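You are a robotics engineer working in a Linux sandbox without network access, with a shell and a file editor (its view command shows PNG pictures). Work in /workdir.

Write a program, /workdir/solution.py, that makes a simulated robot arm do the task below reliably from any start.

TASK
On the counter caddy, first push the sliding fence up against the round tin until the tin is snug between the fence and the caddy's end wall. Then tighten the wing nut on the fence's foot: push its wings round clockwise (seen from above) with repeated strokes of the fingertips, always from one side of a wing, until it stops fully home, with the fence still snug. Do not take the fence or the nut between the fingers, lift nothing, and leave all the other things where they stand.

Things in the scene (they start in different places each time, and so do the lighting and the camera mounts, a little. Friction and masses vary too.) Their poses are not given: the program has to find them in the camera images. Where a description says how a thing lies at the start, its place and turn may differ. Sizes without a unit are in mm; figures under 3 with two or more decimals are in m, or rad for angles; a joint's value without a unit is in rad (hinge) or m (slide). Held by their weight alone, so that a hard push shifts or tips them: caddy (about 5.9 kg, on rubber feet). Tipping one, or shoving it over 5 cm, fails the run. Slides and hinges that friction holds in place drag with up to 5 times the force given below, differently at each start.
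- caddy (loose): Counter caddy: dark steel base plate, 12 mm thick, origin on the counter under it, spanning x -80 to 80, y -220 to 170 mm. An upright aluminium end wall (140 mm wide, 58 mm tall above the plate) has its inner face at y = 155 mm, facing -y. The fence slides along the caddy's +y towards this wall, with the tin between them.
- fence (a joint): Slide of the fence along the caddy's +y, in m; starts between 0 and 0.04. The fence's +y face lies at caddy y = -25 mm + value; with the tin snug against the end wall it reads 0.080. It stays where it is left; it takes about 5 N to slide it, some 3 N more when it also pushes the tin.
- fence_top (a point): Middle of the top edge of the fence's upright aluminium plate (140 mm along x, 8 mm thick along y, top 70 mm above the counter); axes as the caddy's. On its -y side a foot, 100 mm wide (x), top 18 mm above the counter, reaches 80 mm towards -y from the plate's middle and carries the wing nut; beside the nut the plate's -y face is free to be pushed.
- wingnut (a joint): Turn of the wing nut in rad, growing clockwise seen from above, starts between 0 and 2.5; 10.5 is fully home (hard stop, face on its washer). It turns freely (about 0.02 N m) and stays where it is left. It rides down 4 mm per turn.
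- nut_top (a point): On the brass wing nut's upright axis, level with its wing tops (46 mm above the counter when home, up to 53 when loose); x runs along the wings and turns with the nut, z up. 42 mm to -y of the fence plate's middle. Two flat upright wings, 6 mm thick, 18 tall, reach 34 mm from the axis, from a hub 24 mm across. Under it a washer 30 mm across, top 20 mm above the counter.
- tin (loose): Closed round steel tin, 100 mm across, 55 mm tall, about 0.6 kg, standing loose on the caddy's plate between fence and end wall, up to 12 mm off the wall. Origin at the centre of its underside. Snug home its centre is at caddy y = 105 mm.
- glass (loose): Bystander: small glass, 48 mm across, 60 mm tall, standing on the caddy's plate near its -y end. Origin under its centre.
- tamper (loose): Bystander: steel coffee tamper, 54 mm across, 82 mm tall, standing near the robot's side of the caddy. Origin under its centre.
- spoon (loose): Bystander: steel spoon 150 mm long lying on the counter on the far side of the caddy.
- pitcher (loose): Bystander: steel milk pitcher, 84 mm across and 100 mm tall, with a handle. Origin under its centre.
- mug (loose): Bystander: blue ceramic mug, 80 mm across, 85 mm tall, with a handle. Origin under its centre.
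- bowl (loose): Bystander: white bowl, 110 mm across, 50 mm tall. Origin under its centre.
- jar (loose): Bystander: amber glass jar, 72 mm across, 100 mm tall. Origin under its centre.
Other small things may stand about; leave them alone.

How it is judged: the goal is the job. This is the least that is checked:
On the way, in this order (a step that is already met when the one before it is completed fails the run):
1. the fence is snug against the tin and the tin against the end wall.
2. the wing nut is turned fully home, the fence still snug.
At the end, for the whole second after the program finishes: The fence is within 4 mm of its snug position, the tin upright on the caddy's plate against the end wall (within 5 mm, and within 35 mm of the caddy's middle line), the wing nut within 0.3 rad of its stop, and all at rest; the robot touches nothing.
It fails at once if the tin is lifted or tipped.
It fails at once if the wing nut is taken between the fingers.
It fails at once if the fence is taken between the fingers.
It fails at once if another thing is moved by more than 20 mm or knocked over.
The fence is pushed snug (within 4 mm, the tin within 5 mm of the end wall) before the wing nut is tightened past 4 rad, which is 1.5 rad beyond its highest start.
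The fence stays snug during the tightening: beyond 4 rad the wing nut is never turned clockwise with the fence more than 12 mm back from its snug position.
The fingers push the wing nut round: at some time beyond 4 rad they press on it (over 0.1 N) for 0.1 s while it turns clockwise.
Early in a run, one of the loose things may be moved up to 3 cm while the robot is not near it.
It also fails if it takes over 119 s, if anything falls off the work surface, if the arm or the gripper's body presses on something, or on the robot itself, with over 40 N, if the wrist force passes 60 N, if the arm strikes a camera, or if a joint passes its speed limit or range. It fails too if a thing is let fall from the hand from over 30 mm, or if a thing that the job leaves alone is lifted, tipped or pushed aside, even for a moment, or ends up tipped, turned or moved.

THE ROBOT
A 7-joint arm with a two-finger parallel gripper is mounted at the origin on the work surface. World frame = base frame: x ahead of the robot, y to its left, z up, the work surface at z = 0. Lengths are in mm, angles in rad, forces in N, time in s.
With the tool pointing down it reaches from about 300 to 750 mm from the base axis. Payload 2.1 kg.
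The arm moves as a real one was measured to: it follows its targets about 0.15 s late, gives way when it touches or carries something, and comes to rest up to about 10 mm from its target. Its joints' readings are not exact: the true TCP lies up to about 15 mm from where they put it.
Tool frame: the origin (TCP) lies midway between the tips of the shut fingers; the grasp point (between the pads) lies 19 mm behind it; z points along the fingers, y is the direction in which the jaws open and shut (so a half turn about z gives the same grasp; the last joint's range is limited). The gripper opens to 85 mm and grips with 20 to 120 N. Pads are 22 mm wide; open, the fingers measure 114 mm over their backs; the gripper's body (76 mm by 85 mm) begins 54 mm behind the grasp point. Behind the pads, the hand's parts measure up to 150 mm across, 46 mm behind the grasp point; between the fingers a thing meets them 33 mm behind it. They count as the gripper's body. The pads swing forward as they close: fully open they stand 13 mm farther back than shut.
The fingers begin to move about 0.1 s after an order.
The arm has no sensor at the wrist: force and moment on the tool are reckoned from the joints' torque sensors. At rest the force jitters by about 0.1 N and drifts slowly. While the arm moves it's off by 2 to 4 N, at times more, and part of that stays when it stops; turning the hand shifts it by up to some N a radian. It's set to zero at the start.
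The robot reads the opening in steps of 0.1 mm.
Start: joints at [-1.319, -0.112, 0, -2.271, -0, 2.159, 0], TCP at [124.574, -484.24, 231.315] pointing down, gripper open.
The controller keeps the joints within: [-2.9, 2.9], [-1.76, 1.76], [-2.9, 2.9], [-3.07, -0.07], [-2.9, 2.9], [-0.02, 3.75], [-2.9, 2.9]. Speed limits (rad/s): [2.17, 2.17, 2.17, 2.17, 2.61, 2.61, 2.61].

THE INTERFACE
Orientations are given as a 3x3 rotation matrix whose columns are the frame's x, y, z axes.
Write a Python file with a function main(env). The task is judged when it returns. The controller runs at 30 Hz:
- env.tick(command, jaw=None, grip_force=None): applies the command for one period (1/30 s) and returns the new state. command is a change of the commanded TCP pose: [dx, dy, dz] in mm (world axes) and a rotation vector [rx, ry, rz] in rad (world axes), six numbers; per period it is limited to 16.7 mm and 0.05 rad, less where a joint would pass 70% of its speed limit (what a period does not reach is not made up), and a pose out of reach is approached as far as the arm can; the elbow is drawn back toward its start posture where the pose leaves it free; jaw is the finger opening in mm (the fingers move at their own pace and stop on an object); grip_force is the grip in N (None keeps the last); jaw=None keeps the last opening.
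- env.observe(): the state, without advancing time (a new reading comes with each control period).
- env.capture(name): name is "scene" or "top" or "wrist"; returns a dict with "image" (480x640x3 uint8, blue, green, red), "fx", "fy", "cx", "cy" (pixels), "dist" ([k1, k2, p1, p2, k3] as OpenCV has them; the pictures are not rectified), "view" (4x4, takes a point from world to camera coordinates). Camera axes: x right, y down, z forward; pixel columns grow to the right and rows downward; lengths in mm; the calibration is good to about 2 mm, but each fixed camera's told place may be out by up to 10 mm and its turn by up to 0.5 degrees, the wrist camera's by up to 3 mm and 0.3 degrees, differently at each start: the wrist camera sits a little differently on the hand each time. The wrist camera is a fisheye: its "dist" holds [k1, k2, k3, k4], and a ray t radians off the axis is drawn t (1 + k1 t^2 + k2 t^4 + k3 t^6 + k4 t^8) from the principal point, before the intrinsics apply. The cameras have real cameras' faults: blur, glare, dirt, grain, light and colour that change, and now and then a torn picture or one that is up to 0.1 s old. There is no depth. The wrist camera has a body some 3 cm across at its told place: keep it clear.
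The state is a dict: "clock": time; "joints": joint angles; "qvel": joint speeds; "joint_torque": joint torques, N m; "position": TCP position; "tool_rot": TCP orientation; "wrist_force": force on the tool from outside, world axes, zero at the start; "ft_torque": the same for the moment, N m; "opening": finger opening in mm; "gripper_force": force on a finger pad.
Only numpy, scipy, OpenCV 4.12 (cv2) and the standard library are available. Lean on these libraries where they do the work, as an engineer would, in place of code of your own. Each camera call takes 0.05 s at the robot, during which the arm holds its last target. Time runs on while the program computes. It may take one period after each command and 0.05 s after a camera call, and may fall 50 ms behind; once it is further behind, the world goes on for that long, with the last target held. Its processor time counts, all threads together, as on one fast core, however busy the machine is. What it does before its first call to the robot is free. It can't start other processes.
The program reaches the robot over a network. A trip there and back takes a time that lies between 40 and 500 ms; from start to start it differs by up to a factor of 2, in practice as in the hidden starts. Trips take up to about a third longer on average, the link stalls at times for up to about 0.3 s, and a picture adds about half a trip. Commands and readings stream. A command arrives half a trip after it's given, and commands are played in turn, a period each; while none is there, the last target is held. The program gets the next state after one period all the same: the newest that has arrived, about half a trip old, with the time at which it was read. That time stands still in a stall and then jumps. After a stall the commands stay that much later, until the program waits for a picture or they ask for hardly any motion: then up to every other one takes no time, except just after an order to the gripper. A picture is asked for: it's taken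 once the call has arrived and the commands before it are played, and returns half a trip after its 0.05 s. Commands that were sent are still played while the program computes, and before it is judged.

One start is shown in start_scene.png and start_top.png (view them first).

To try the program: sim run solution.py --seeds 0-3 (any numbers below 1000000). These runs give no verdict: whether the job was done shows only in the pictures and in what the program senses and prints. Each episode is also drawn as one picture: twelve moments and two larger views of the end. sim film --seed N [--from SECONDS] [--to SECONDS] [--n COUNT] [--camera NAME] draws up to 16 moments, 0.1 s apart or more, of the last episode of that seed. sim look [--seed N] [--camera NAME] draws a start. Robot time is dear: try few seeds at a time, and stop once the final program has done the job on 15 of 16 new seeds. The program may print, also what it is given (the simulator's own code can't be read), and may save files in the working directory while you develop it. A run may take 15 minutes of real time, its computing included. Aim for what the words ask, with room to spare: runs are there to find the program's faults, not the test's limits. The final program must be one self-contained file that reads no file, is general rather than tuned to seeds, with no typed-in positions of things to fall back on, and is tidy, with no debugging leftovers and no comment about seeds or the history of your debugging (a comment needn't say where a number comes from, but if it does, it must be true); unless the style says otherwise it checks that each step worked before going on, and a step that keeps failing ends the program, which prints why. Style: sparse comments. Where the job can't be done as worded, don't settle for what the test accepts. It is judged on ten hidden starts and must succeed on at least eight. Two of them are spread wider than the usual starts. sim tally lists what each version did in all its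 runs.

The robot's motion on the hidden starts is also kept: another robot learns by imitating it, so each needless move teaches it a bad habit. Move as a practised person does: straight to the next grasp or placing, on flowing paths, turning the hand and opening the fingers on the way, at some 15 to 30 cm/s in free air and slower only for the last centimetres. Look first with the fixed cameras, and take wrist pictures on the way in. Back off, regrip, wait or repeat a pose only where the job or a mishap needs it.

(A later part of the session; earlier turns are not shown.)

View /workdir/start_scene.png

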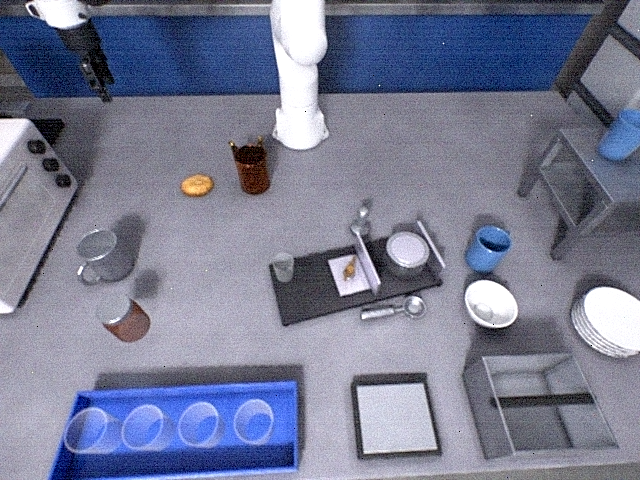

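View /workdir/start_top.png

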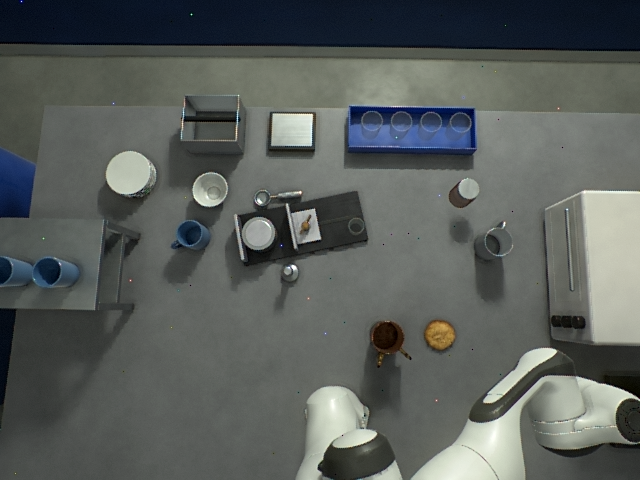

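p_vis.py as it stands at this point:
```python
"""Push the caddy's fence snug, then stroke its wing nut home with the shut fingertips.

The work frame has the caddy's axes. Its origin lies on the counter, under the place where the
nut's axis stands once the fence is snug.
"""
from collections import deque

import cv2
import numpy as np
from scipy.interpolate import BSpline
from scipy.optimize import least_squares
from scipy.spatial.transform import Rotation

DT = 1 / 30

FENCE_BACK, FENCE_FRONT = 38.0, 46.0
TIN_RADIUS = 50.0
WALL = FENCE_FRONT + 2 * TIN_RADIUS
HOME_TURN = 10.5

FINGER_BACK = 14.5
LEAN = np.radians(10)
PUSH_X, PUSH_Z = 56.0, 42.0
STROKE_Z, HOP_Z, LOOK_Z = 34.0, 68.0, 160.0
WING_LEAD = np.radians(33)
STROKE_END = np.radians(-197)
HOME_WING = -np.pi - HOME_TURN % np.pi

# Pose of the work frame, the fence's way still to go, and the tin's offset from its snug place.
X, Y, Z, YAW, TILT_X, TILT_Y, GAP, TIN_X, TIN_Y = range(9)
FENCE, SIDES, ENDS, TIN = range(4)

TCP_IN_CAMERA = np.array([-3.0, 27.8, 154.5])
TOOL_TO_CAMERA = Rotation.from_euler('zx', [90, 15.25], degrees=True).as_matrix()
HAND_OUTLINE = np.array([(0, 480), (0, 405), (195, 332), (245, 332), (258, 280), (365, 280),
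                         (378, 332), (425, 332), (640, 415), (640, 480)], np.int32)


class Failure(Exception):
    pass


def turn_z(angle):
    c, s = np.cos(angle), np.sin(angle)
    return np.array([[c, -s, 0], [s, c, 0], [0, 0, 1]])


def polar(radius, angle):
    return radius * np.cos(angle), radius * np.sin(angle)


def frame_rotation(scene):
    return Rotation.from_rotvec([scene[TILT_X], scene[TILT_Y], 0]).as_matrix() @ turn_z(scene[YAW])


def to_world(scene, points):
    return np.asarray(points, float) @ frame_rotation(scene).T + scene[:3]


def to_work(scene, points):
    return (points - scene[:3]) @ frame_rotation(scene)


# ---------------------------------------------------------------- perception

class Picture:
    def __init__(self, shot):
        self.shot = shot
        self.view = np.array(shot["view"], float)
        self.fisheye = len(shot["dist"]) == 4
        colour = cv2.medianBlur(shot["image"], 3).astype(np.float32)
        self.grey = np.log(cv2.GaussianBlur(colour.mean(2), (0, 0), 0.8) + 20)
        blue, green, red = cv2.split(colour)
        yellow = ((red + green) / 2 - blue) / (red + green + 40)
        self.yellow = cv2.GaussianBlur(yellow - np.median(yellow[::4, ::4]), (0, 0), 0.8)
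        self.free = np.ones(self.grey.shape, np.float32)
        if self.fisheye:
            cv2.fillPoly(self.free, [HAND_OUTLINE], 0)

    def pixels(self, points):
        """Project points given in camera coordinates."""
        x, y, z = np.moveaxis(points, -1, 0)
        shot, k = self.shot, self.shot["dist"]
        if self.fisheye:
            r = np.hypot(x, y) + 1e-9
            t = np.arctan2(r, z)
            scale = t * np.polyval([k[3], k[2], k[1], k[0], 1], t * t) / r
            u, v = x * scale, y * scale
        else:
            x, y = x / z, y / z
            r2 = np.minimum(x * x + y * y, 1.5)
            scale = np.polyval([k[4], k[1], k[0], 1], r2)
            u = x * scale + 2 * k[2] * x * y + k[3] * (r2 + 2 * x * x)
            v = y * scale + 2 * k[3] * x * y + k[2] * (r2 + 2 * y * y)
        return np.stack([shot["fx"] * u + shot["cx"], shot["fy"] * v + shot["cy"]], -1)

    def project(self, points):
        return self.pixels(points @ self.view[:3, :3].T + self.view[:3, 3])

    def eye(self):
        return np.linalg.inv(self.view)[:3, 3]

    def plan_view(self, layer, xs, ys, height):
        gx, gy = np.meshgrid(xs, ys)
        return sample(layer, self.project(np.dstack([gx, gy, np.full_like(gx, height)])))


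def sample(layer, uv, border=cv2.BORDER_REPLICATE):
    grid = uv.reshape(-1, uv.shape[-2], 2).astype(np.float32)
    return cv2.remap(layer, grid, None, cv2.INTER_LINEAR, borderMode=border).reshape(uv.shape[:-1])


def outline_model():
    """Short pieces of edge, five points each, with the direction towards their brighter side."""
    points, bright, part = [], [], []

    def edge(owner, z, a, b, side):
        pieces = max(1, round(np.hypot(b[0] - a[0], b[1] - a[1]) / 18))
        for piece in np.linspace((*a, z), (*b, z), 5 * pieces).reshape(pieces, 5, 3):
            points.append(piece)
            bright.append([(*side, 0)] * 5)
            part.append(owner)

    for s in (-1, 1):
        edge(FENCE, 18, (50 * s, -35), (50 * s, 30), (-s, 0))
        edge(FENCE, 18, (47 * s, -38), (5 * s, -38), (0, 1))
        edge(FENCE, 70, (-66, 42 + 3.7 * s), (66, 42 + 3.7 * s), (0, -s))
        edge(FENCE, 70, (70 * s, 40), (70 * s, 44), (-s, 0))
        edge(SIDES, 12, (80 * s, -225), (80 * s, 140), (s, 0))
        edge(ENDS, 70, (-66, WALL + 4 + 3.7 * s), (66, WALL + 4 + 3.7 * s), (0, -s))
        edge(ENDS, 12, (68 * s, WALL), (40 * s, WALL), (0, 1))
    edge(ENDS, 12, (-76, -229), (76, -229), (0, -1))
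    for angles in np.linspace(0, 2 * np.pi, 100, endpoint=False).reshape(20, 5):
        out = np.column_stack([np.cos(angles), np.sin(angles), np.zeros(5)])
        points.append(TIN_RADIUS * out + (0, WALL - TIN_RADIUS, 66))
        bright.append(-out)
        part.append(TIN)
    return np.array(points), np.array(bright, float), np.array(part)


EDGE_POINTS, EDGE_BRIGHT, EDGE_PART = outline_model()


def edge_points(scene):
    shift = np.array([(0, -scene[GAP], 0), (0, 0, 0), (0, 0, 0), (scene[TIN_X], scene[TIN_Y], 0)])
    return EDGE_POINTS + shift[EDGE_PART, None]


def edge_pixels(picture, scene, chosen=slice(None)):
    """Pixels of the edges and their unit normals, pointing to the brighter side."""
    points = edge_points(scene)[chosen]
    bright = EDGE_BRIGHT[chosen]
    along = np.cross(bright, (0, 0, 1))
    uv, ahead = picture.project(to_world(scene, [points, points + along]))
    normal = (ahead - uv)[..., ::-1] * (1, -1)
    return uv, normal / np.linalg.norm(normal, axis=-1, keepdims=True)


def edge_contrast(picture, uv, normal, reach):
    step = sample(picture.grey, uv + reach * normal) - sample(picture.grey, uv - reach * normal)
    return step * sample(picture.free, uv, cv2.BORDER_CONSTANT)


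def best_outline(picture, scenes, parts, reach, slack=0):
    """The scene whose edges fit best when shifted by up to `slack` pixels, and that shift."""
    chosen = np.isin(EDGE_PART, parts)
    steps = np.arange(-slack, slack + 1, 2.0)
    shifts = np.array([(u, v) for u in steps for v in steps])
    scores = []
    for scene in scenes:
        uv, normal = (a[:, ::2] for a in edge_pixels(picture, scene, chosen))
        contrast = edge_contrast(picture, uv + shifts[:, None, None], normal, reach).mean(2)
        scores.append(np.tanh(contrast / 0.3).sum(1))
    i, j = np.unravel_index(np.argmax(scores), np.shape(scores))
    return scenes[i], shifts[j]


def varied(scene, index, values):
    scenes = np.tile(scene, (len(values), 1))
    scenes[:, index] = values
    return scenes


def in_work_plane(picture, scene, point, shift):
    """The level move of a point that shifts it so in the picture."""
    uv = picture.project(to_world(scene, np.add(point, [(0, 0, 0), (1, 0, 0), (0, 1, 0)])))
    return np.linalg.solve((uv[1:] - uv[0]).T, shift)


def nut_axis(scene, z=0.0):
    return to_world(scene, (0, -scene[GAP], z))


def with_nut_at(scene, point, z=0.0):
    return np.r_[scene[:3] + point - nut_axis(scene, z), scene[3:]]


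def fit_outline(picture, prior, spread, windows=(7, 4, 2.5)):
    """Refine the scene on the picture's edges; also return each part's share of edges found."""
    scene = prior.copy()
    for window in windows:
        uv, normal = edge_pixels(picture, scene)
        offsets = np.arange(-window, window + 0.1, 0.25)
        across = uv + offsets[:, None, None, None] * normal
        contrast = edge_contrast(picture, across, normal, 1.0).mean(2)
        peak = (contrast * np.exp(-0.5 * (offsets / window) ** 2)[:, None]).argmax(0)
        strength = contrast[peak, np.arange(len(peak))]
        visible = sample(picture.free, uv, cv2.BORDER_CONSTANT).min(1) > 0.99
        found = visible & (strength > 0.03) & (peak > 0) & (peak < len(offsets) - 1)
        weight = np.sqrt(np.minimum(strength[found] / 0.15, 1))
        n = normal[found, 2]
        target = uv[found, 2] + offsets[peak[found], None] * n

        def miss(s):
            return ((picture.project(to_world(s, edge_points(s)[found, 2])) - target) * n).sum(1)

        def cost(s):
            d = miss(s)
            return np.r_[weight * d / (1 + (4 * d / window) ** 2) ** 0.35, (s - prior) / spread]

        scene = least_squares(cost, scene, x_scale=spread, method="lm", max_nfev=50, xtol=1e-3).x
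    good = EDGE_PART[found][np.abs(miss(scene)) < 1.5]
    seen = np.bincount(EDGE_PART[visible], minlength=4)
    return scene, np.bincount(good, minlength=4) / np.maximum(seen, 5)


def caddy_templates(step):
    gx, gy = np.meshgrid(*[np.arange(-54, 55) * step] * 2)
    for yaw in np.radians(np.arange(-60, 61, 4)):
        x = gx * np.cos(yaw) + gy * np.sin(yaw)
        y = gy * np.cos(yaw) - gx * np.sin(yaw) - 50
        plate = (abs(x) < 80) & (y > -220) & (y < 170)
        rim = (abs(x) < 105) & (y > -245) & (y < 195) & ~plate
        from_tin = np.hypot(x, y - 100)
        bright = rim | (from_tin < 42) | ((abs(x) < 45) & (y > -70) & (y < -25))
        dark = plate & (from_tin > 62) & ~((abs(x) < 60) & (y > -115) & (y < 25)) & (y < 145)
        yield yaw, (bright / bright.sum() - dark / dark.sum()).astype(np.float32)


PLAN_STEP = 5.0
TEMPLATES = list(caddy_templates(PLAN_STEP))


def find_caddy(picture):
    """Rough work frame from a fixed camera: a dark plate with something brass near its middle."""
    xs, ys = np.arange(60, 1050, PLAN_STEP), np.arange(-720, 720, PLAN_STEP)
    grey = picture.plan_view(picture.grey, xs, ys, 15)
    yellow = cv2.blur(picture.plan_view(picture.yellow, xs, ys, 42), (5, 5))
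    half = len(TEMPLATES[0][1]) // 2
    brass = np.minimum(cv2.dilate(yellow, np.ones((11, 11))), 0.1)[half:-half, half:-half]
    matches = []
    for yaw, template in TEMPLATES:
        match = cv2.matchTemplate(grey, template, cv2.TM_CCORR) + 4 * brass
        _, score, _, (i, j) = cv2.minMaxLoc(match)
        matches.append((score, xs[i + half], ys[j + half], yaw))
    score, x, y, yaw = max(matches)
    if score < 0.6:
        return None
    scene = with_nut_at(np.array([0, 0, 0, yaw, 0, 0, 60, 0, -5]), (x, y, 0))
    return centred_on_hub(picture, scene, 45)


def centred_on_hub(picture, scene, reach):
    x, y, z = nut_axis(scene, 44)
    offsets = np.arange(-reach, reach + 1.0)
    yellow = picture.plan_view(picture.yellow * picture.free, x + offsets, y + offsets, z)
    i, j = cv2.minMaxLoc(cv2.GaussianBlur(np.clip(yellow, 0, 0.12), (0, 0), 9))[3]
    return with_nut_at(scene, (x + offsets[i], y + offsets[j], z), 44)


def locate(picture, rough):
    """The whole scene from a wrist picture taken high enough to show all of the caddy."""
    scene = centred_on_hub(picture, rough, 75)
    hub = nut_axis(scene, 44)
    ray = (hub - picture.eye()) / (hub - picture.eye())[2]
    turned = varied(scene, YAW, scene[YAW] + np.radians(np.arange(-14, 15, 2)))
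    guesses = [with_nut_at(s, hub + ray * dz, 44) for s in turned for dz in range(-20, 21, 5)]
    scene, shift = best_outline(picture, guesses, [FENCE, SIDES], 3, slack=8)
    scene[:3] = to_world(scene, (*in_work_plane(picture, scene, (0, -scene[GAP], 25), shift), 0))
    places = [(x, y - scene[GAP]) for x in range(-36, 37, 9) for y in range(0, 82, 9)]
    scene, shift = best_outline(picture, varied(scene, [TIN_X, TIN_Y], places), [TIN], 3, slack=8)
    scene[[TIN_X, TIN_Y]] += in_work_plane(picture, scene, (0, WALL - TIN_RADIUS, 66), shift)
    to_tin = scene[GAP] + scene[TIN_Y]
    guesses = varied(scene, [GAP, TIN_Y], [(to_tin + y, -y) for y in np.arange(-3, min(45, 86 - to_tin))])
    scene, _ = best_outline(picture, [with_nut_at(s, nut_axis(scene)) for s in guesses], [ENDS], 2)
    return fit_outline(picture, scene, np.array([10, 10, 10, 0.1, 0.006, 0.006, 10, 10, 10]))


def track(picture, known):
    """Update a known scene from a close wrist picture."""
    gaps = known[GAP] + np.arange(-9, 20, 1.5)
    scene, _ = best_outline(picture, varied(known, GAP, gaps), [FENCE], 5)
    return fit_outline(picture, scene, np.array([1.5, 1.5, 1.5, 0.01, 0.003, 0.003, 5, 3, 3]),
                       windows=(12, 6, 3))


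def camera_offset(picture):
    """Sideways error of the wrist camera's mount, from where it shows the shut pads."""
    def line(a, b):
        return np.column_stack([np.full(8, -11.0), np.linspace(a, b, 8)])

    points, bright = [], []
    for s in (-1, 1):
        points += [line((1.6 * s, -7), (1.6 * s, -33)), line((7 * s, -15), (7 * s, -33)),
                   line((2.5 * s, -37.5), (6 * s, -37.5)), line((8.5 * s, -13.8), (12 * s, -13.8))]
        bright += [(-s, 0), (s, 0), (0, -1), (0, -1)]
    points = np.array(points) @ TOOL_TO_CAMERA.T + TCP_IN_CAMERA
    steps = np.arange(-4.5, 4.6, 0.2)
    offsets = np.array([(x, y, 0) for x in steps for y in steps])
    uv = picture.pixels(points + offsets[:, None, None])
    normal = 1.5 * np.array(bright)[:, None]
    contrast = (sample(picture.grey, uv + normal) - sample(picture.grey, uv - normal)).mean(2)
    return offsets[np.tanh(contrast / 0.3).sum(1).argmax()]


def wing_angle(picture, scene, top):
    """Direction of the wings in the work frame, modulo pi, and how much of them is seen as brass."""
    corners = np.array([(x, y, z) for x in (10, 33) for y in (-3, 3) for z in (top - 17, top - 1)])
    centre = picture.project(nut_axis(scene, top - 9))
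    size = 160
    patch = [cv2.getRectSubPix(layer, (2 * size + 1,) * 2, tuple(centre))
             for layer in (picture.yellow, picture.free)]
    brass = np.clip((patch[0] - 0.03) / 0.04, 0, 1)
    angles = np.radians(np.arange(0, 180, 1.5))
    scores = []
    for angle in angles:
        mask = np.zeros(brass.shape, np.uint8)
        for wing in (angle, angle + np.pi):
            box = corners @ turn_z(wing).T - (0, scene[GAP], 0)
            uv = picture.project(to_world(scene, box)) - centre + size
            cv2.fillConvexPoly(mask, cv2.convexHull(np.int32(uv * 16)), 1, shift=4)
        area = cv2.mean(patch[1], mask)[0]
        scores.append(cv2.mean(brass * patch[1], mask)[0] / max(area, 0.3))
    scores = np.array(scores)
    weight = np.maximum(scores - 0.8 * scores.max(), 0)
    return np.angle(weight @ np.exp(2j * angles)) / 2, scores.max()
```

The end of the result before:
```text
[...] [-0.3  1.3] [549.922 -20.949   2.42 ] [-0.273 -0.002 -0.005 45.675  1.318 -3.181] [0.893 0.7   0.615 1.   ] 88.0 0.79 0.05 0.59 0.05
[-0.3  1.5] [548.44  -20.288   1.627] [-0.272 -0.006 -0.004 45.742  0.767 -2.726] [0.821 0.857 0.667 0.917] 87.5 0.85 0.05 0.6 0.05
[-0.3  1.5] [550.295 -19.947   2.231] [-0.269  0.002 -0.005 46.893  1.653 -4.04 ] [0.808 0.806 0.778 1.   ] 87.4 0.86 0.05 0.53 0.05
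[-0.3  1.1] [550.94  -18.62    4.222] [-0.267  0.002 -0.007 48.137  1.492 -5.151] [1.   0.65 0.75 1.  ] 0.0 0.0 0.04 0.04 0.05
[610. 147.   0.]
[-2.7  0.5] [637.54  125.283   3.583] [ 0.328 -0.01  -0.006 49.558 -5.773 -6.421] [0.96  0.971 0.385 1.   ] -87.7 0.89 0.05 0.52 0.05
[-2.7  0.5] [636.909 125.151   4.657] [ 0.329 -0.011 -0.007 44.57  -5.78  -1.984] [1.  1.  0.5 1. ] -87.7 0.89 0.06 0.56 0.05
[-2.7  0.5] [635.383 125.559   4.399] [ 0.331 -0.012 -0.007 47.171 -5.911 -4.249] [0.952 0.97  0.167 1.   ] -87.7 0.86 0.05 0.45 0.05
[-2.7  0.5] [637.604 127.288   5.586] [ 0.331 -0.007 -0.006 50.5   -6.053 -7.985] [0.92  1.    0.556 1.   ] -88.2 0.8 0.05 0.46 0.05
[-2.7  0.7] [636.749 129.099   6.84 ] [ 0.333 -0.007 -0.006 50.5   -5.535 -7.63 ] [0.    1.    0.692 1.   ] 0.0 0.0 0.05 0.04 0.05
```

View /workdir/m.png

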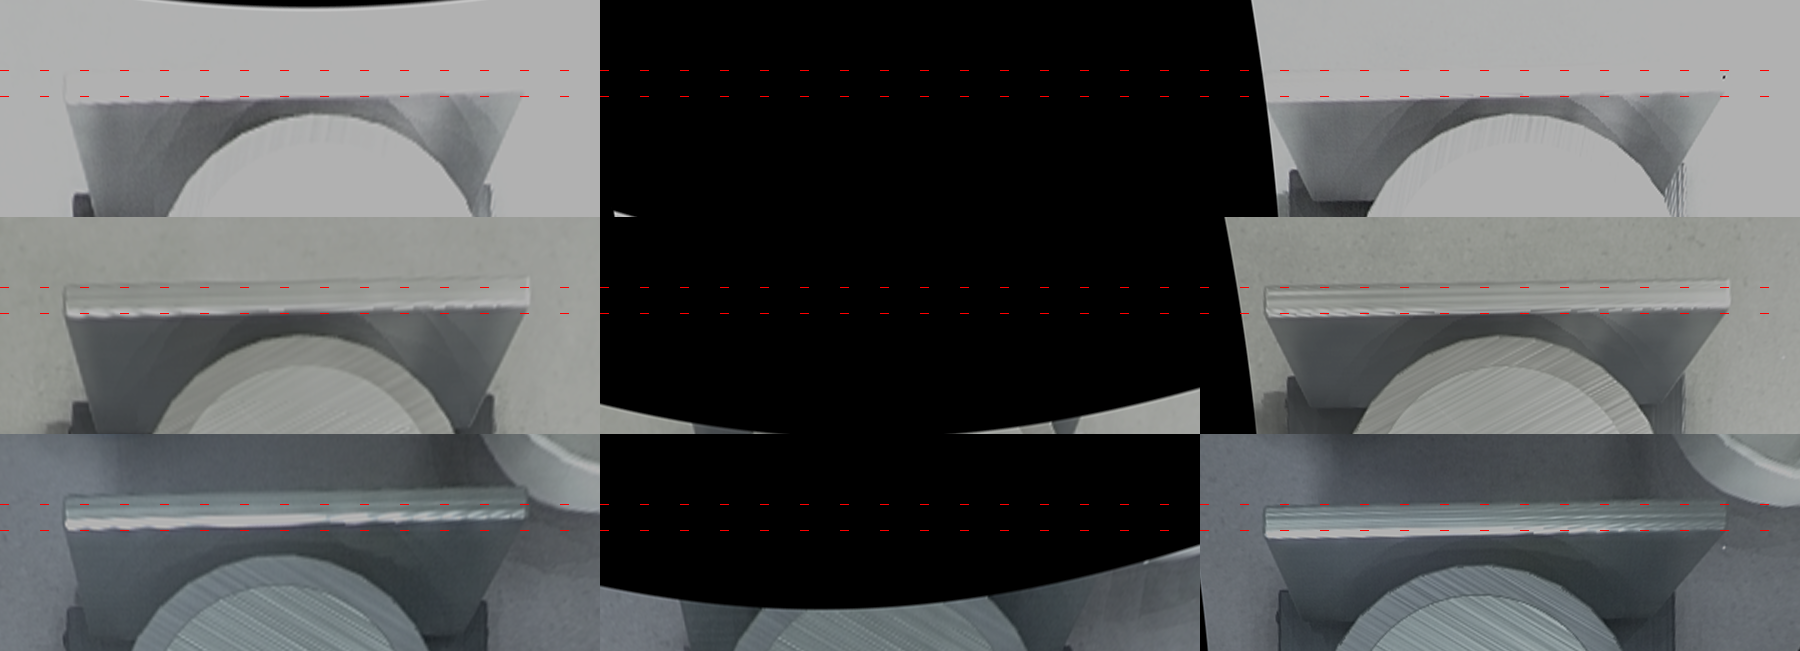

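```bash
cd /workdir; sed -i 's/        edge(ENDS, 70, (-66, WALL + 4 + 3.7 \* s), (66, WALL + 4 + 3.7 \* s), (0, -s))/        edge(ENDS, 69.5, (66 * s, WALL), (2 * s, WALL), (0, 1))/' p_vis.py; cat > t7.py <<'E'
exec(open('p_vis.py').read());exec(open('ov.py').read())
import pickle,glob,time
np.set_printoptions(precision=3,suppress=True,linewidth=200)
rows=[]
for f in sorted(glob.glob('d/e1_*')):
    d=pickle.load(open(f,'rb')); r=find_caddy(Picture(d['top']));row=[]
    for i in (1,3):
        p=Picture(d['pics'][i][0]); s,q=locate(p,r)
        print(nut_axis(s),s[3:],q)
        for k in range(3): s,q=fit_outline(p,s,np.array([10, 10, 10, 0.1, 0.05, 0.05, 10, 10, 10]))
        print(nut_axis(s),s[3:],q)
        uv,n=edge_pixels(p,s); o=np.arange(-5,5,.1)
        c=edge_contrast(p,uv+o[:,None,None,None]*n,n,1).mean(2); pk=o[c.argmax(0)]
        im=cv2.resize(p.shot['image'],None,fx=1.5,fy=1.5)
        for u,m,k,cc in zip(uv[:,2],n[:,2],pk,c.max(0)):
            if cc>.04:
                cv2.circle(im,np.int32(u*1.5),2,(0,0,255),-1);cv2.line(im,np.int32(u*1.5),np.int32(u*1.5+m*k*10),(0,255,0),1)
        row.append(im[:520])
    rows.append(np.hstack(row))
cv2.imwrite('m.png',np.vstack(rows))
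E
python3 t7.py
```

View /workdir/m.png

```text
[538.503 -61.83    4.924] [-0.324 -0.01  -0.005 50.696  6.23  -1.791] [0.857 0.825 0.85  1.   ]
[538.381 -61.947   4.727] [-0.325 -0.019 -0.02  51.236  7.299 -2.068] [0.893 0.825 0.9   1.   ]
[539.701 -60.449   4.902] [-0.324 -0.007 -0.005 51.549  5.844 -2.206] [0.96  0.909 0.75  1.   ]
[539.498 -60.495   4.651] [-0.323 -0.015 -0.027 51.92   7.386 -2.477] [1.    0.848 0.833 1.   ]
[550.929 -21.684   2.939] [-0.273 -0.003 -0.004 46.079  1.41  -3.595] [0.893 0.725 0.8   1.   ]
[550.984 -21.69    3.072] [-0.275 -0.008 -0.02  46.055  1.997 -3.598] [0.893 0.7   0.85  1.   ]
[551.649 -20.551   2.752] [-0.271  0.001 -0.006 47.056  1.331 -4.4  ] [0.846 0.839 0.75  1.   ]
[551.678 -20.44    2.323] [-0.272 -0.003 -0.029 47.193  2.388 -4.509] [0.846 0.774 0.833 1.   ]
[638.064 122.646   4.775] [ 0.329 -0.01  -0.007 48.569 -5.68  -5.964] [1.  1.  0.5 1. ]
[637.891 122.38    4.381] [ 0.329 -0.006 -0.036 49.882 -3.807 -6.702] [0.92 1.   0.5  1.  ]
[638.799 124.755   5.616] [ 0.331 -0.006 -0.008 49.736 -5.906 -7.13 ] [0.88  1.    0.667 1.   ]
[638.408 124.544   5.523] [ 0.33  -0.001 -0.034 50.107 -4.137 -7.378] [0.84 1.   0.75 1.  ]
```

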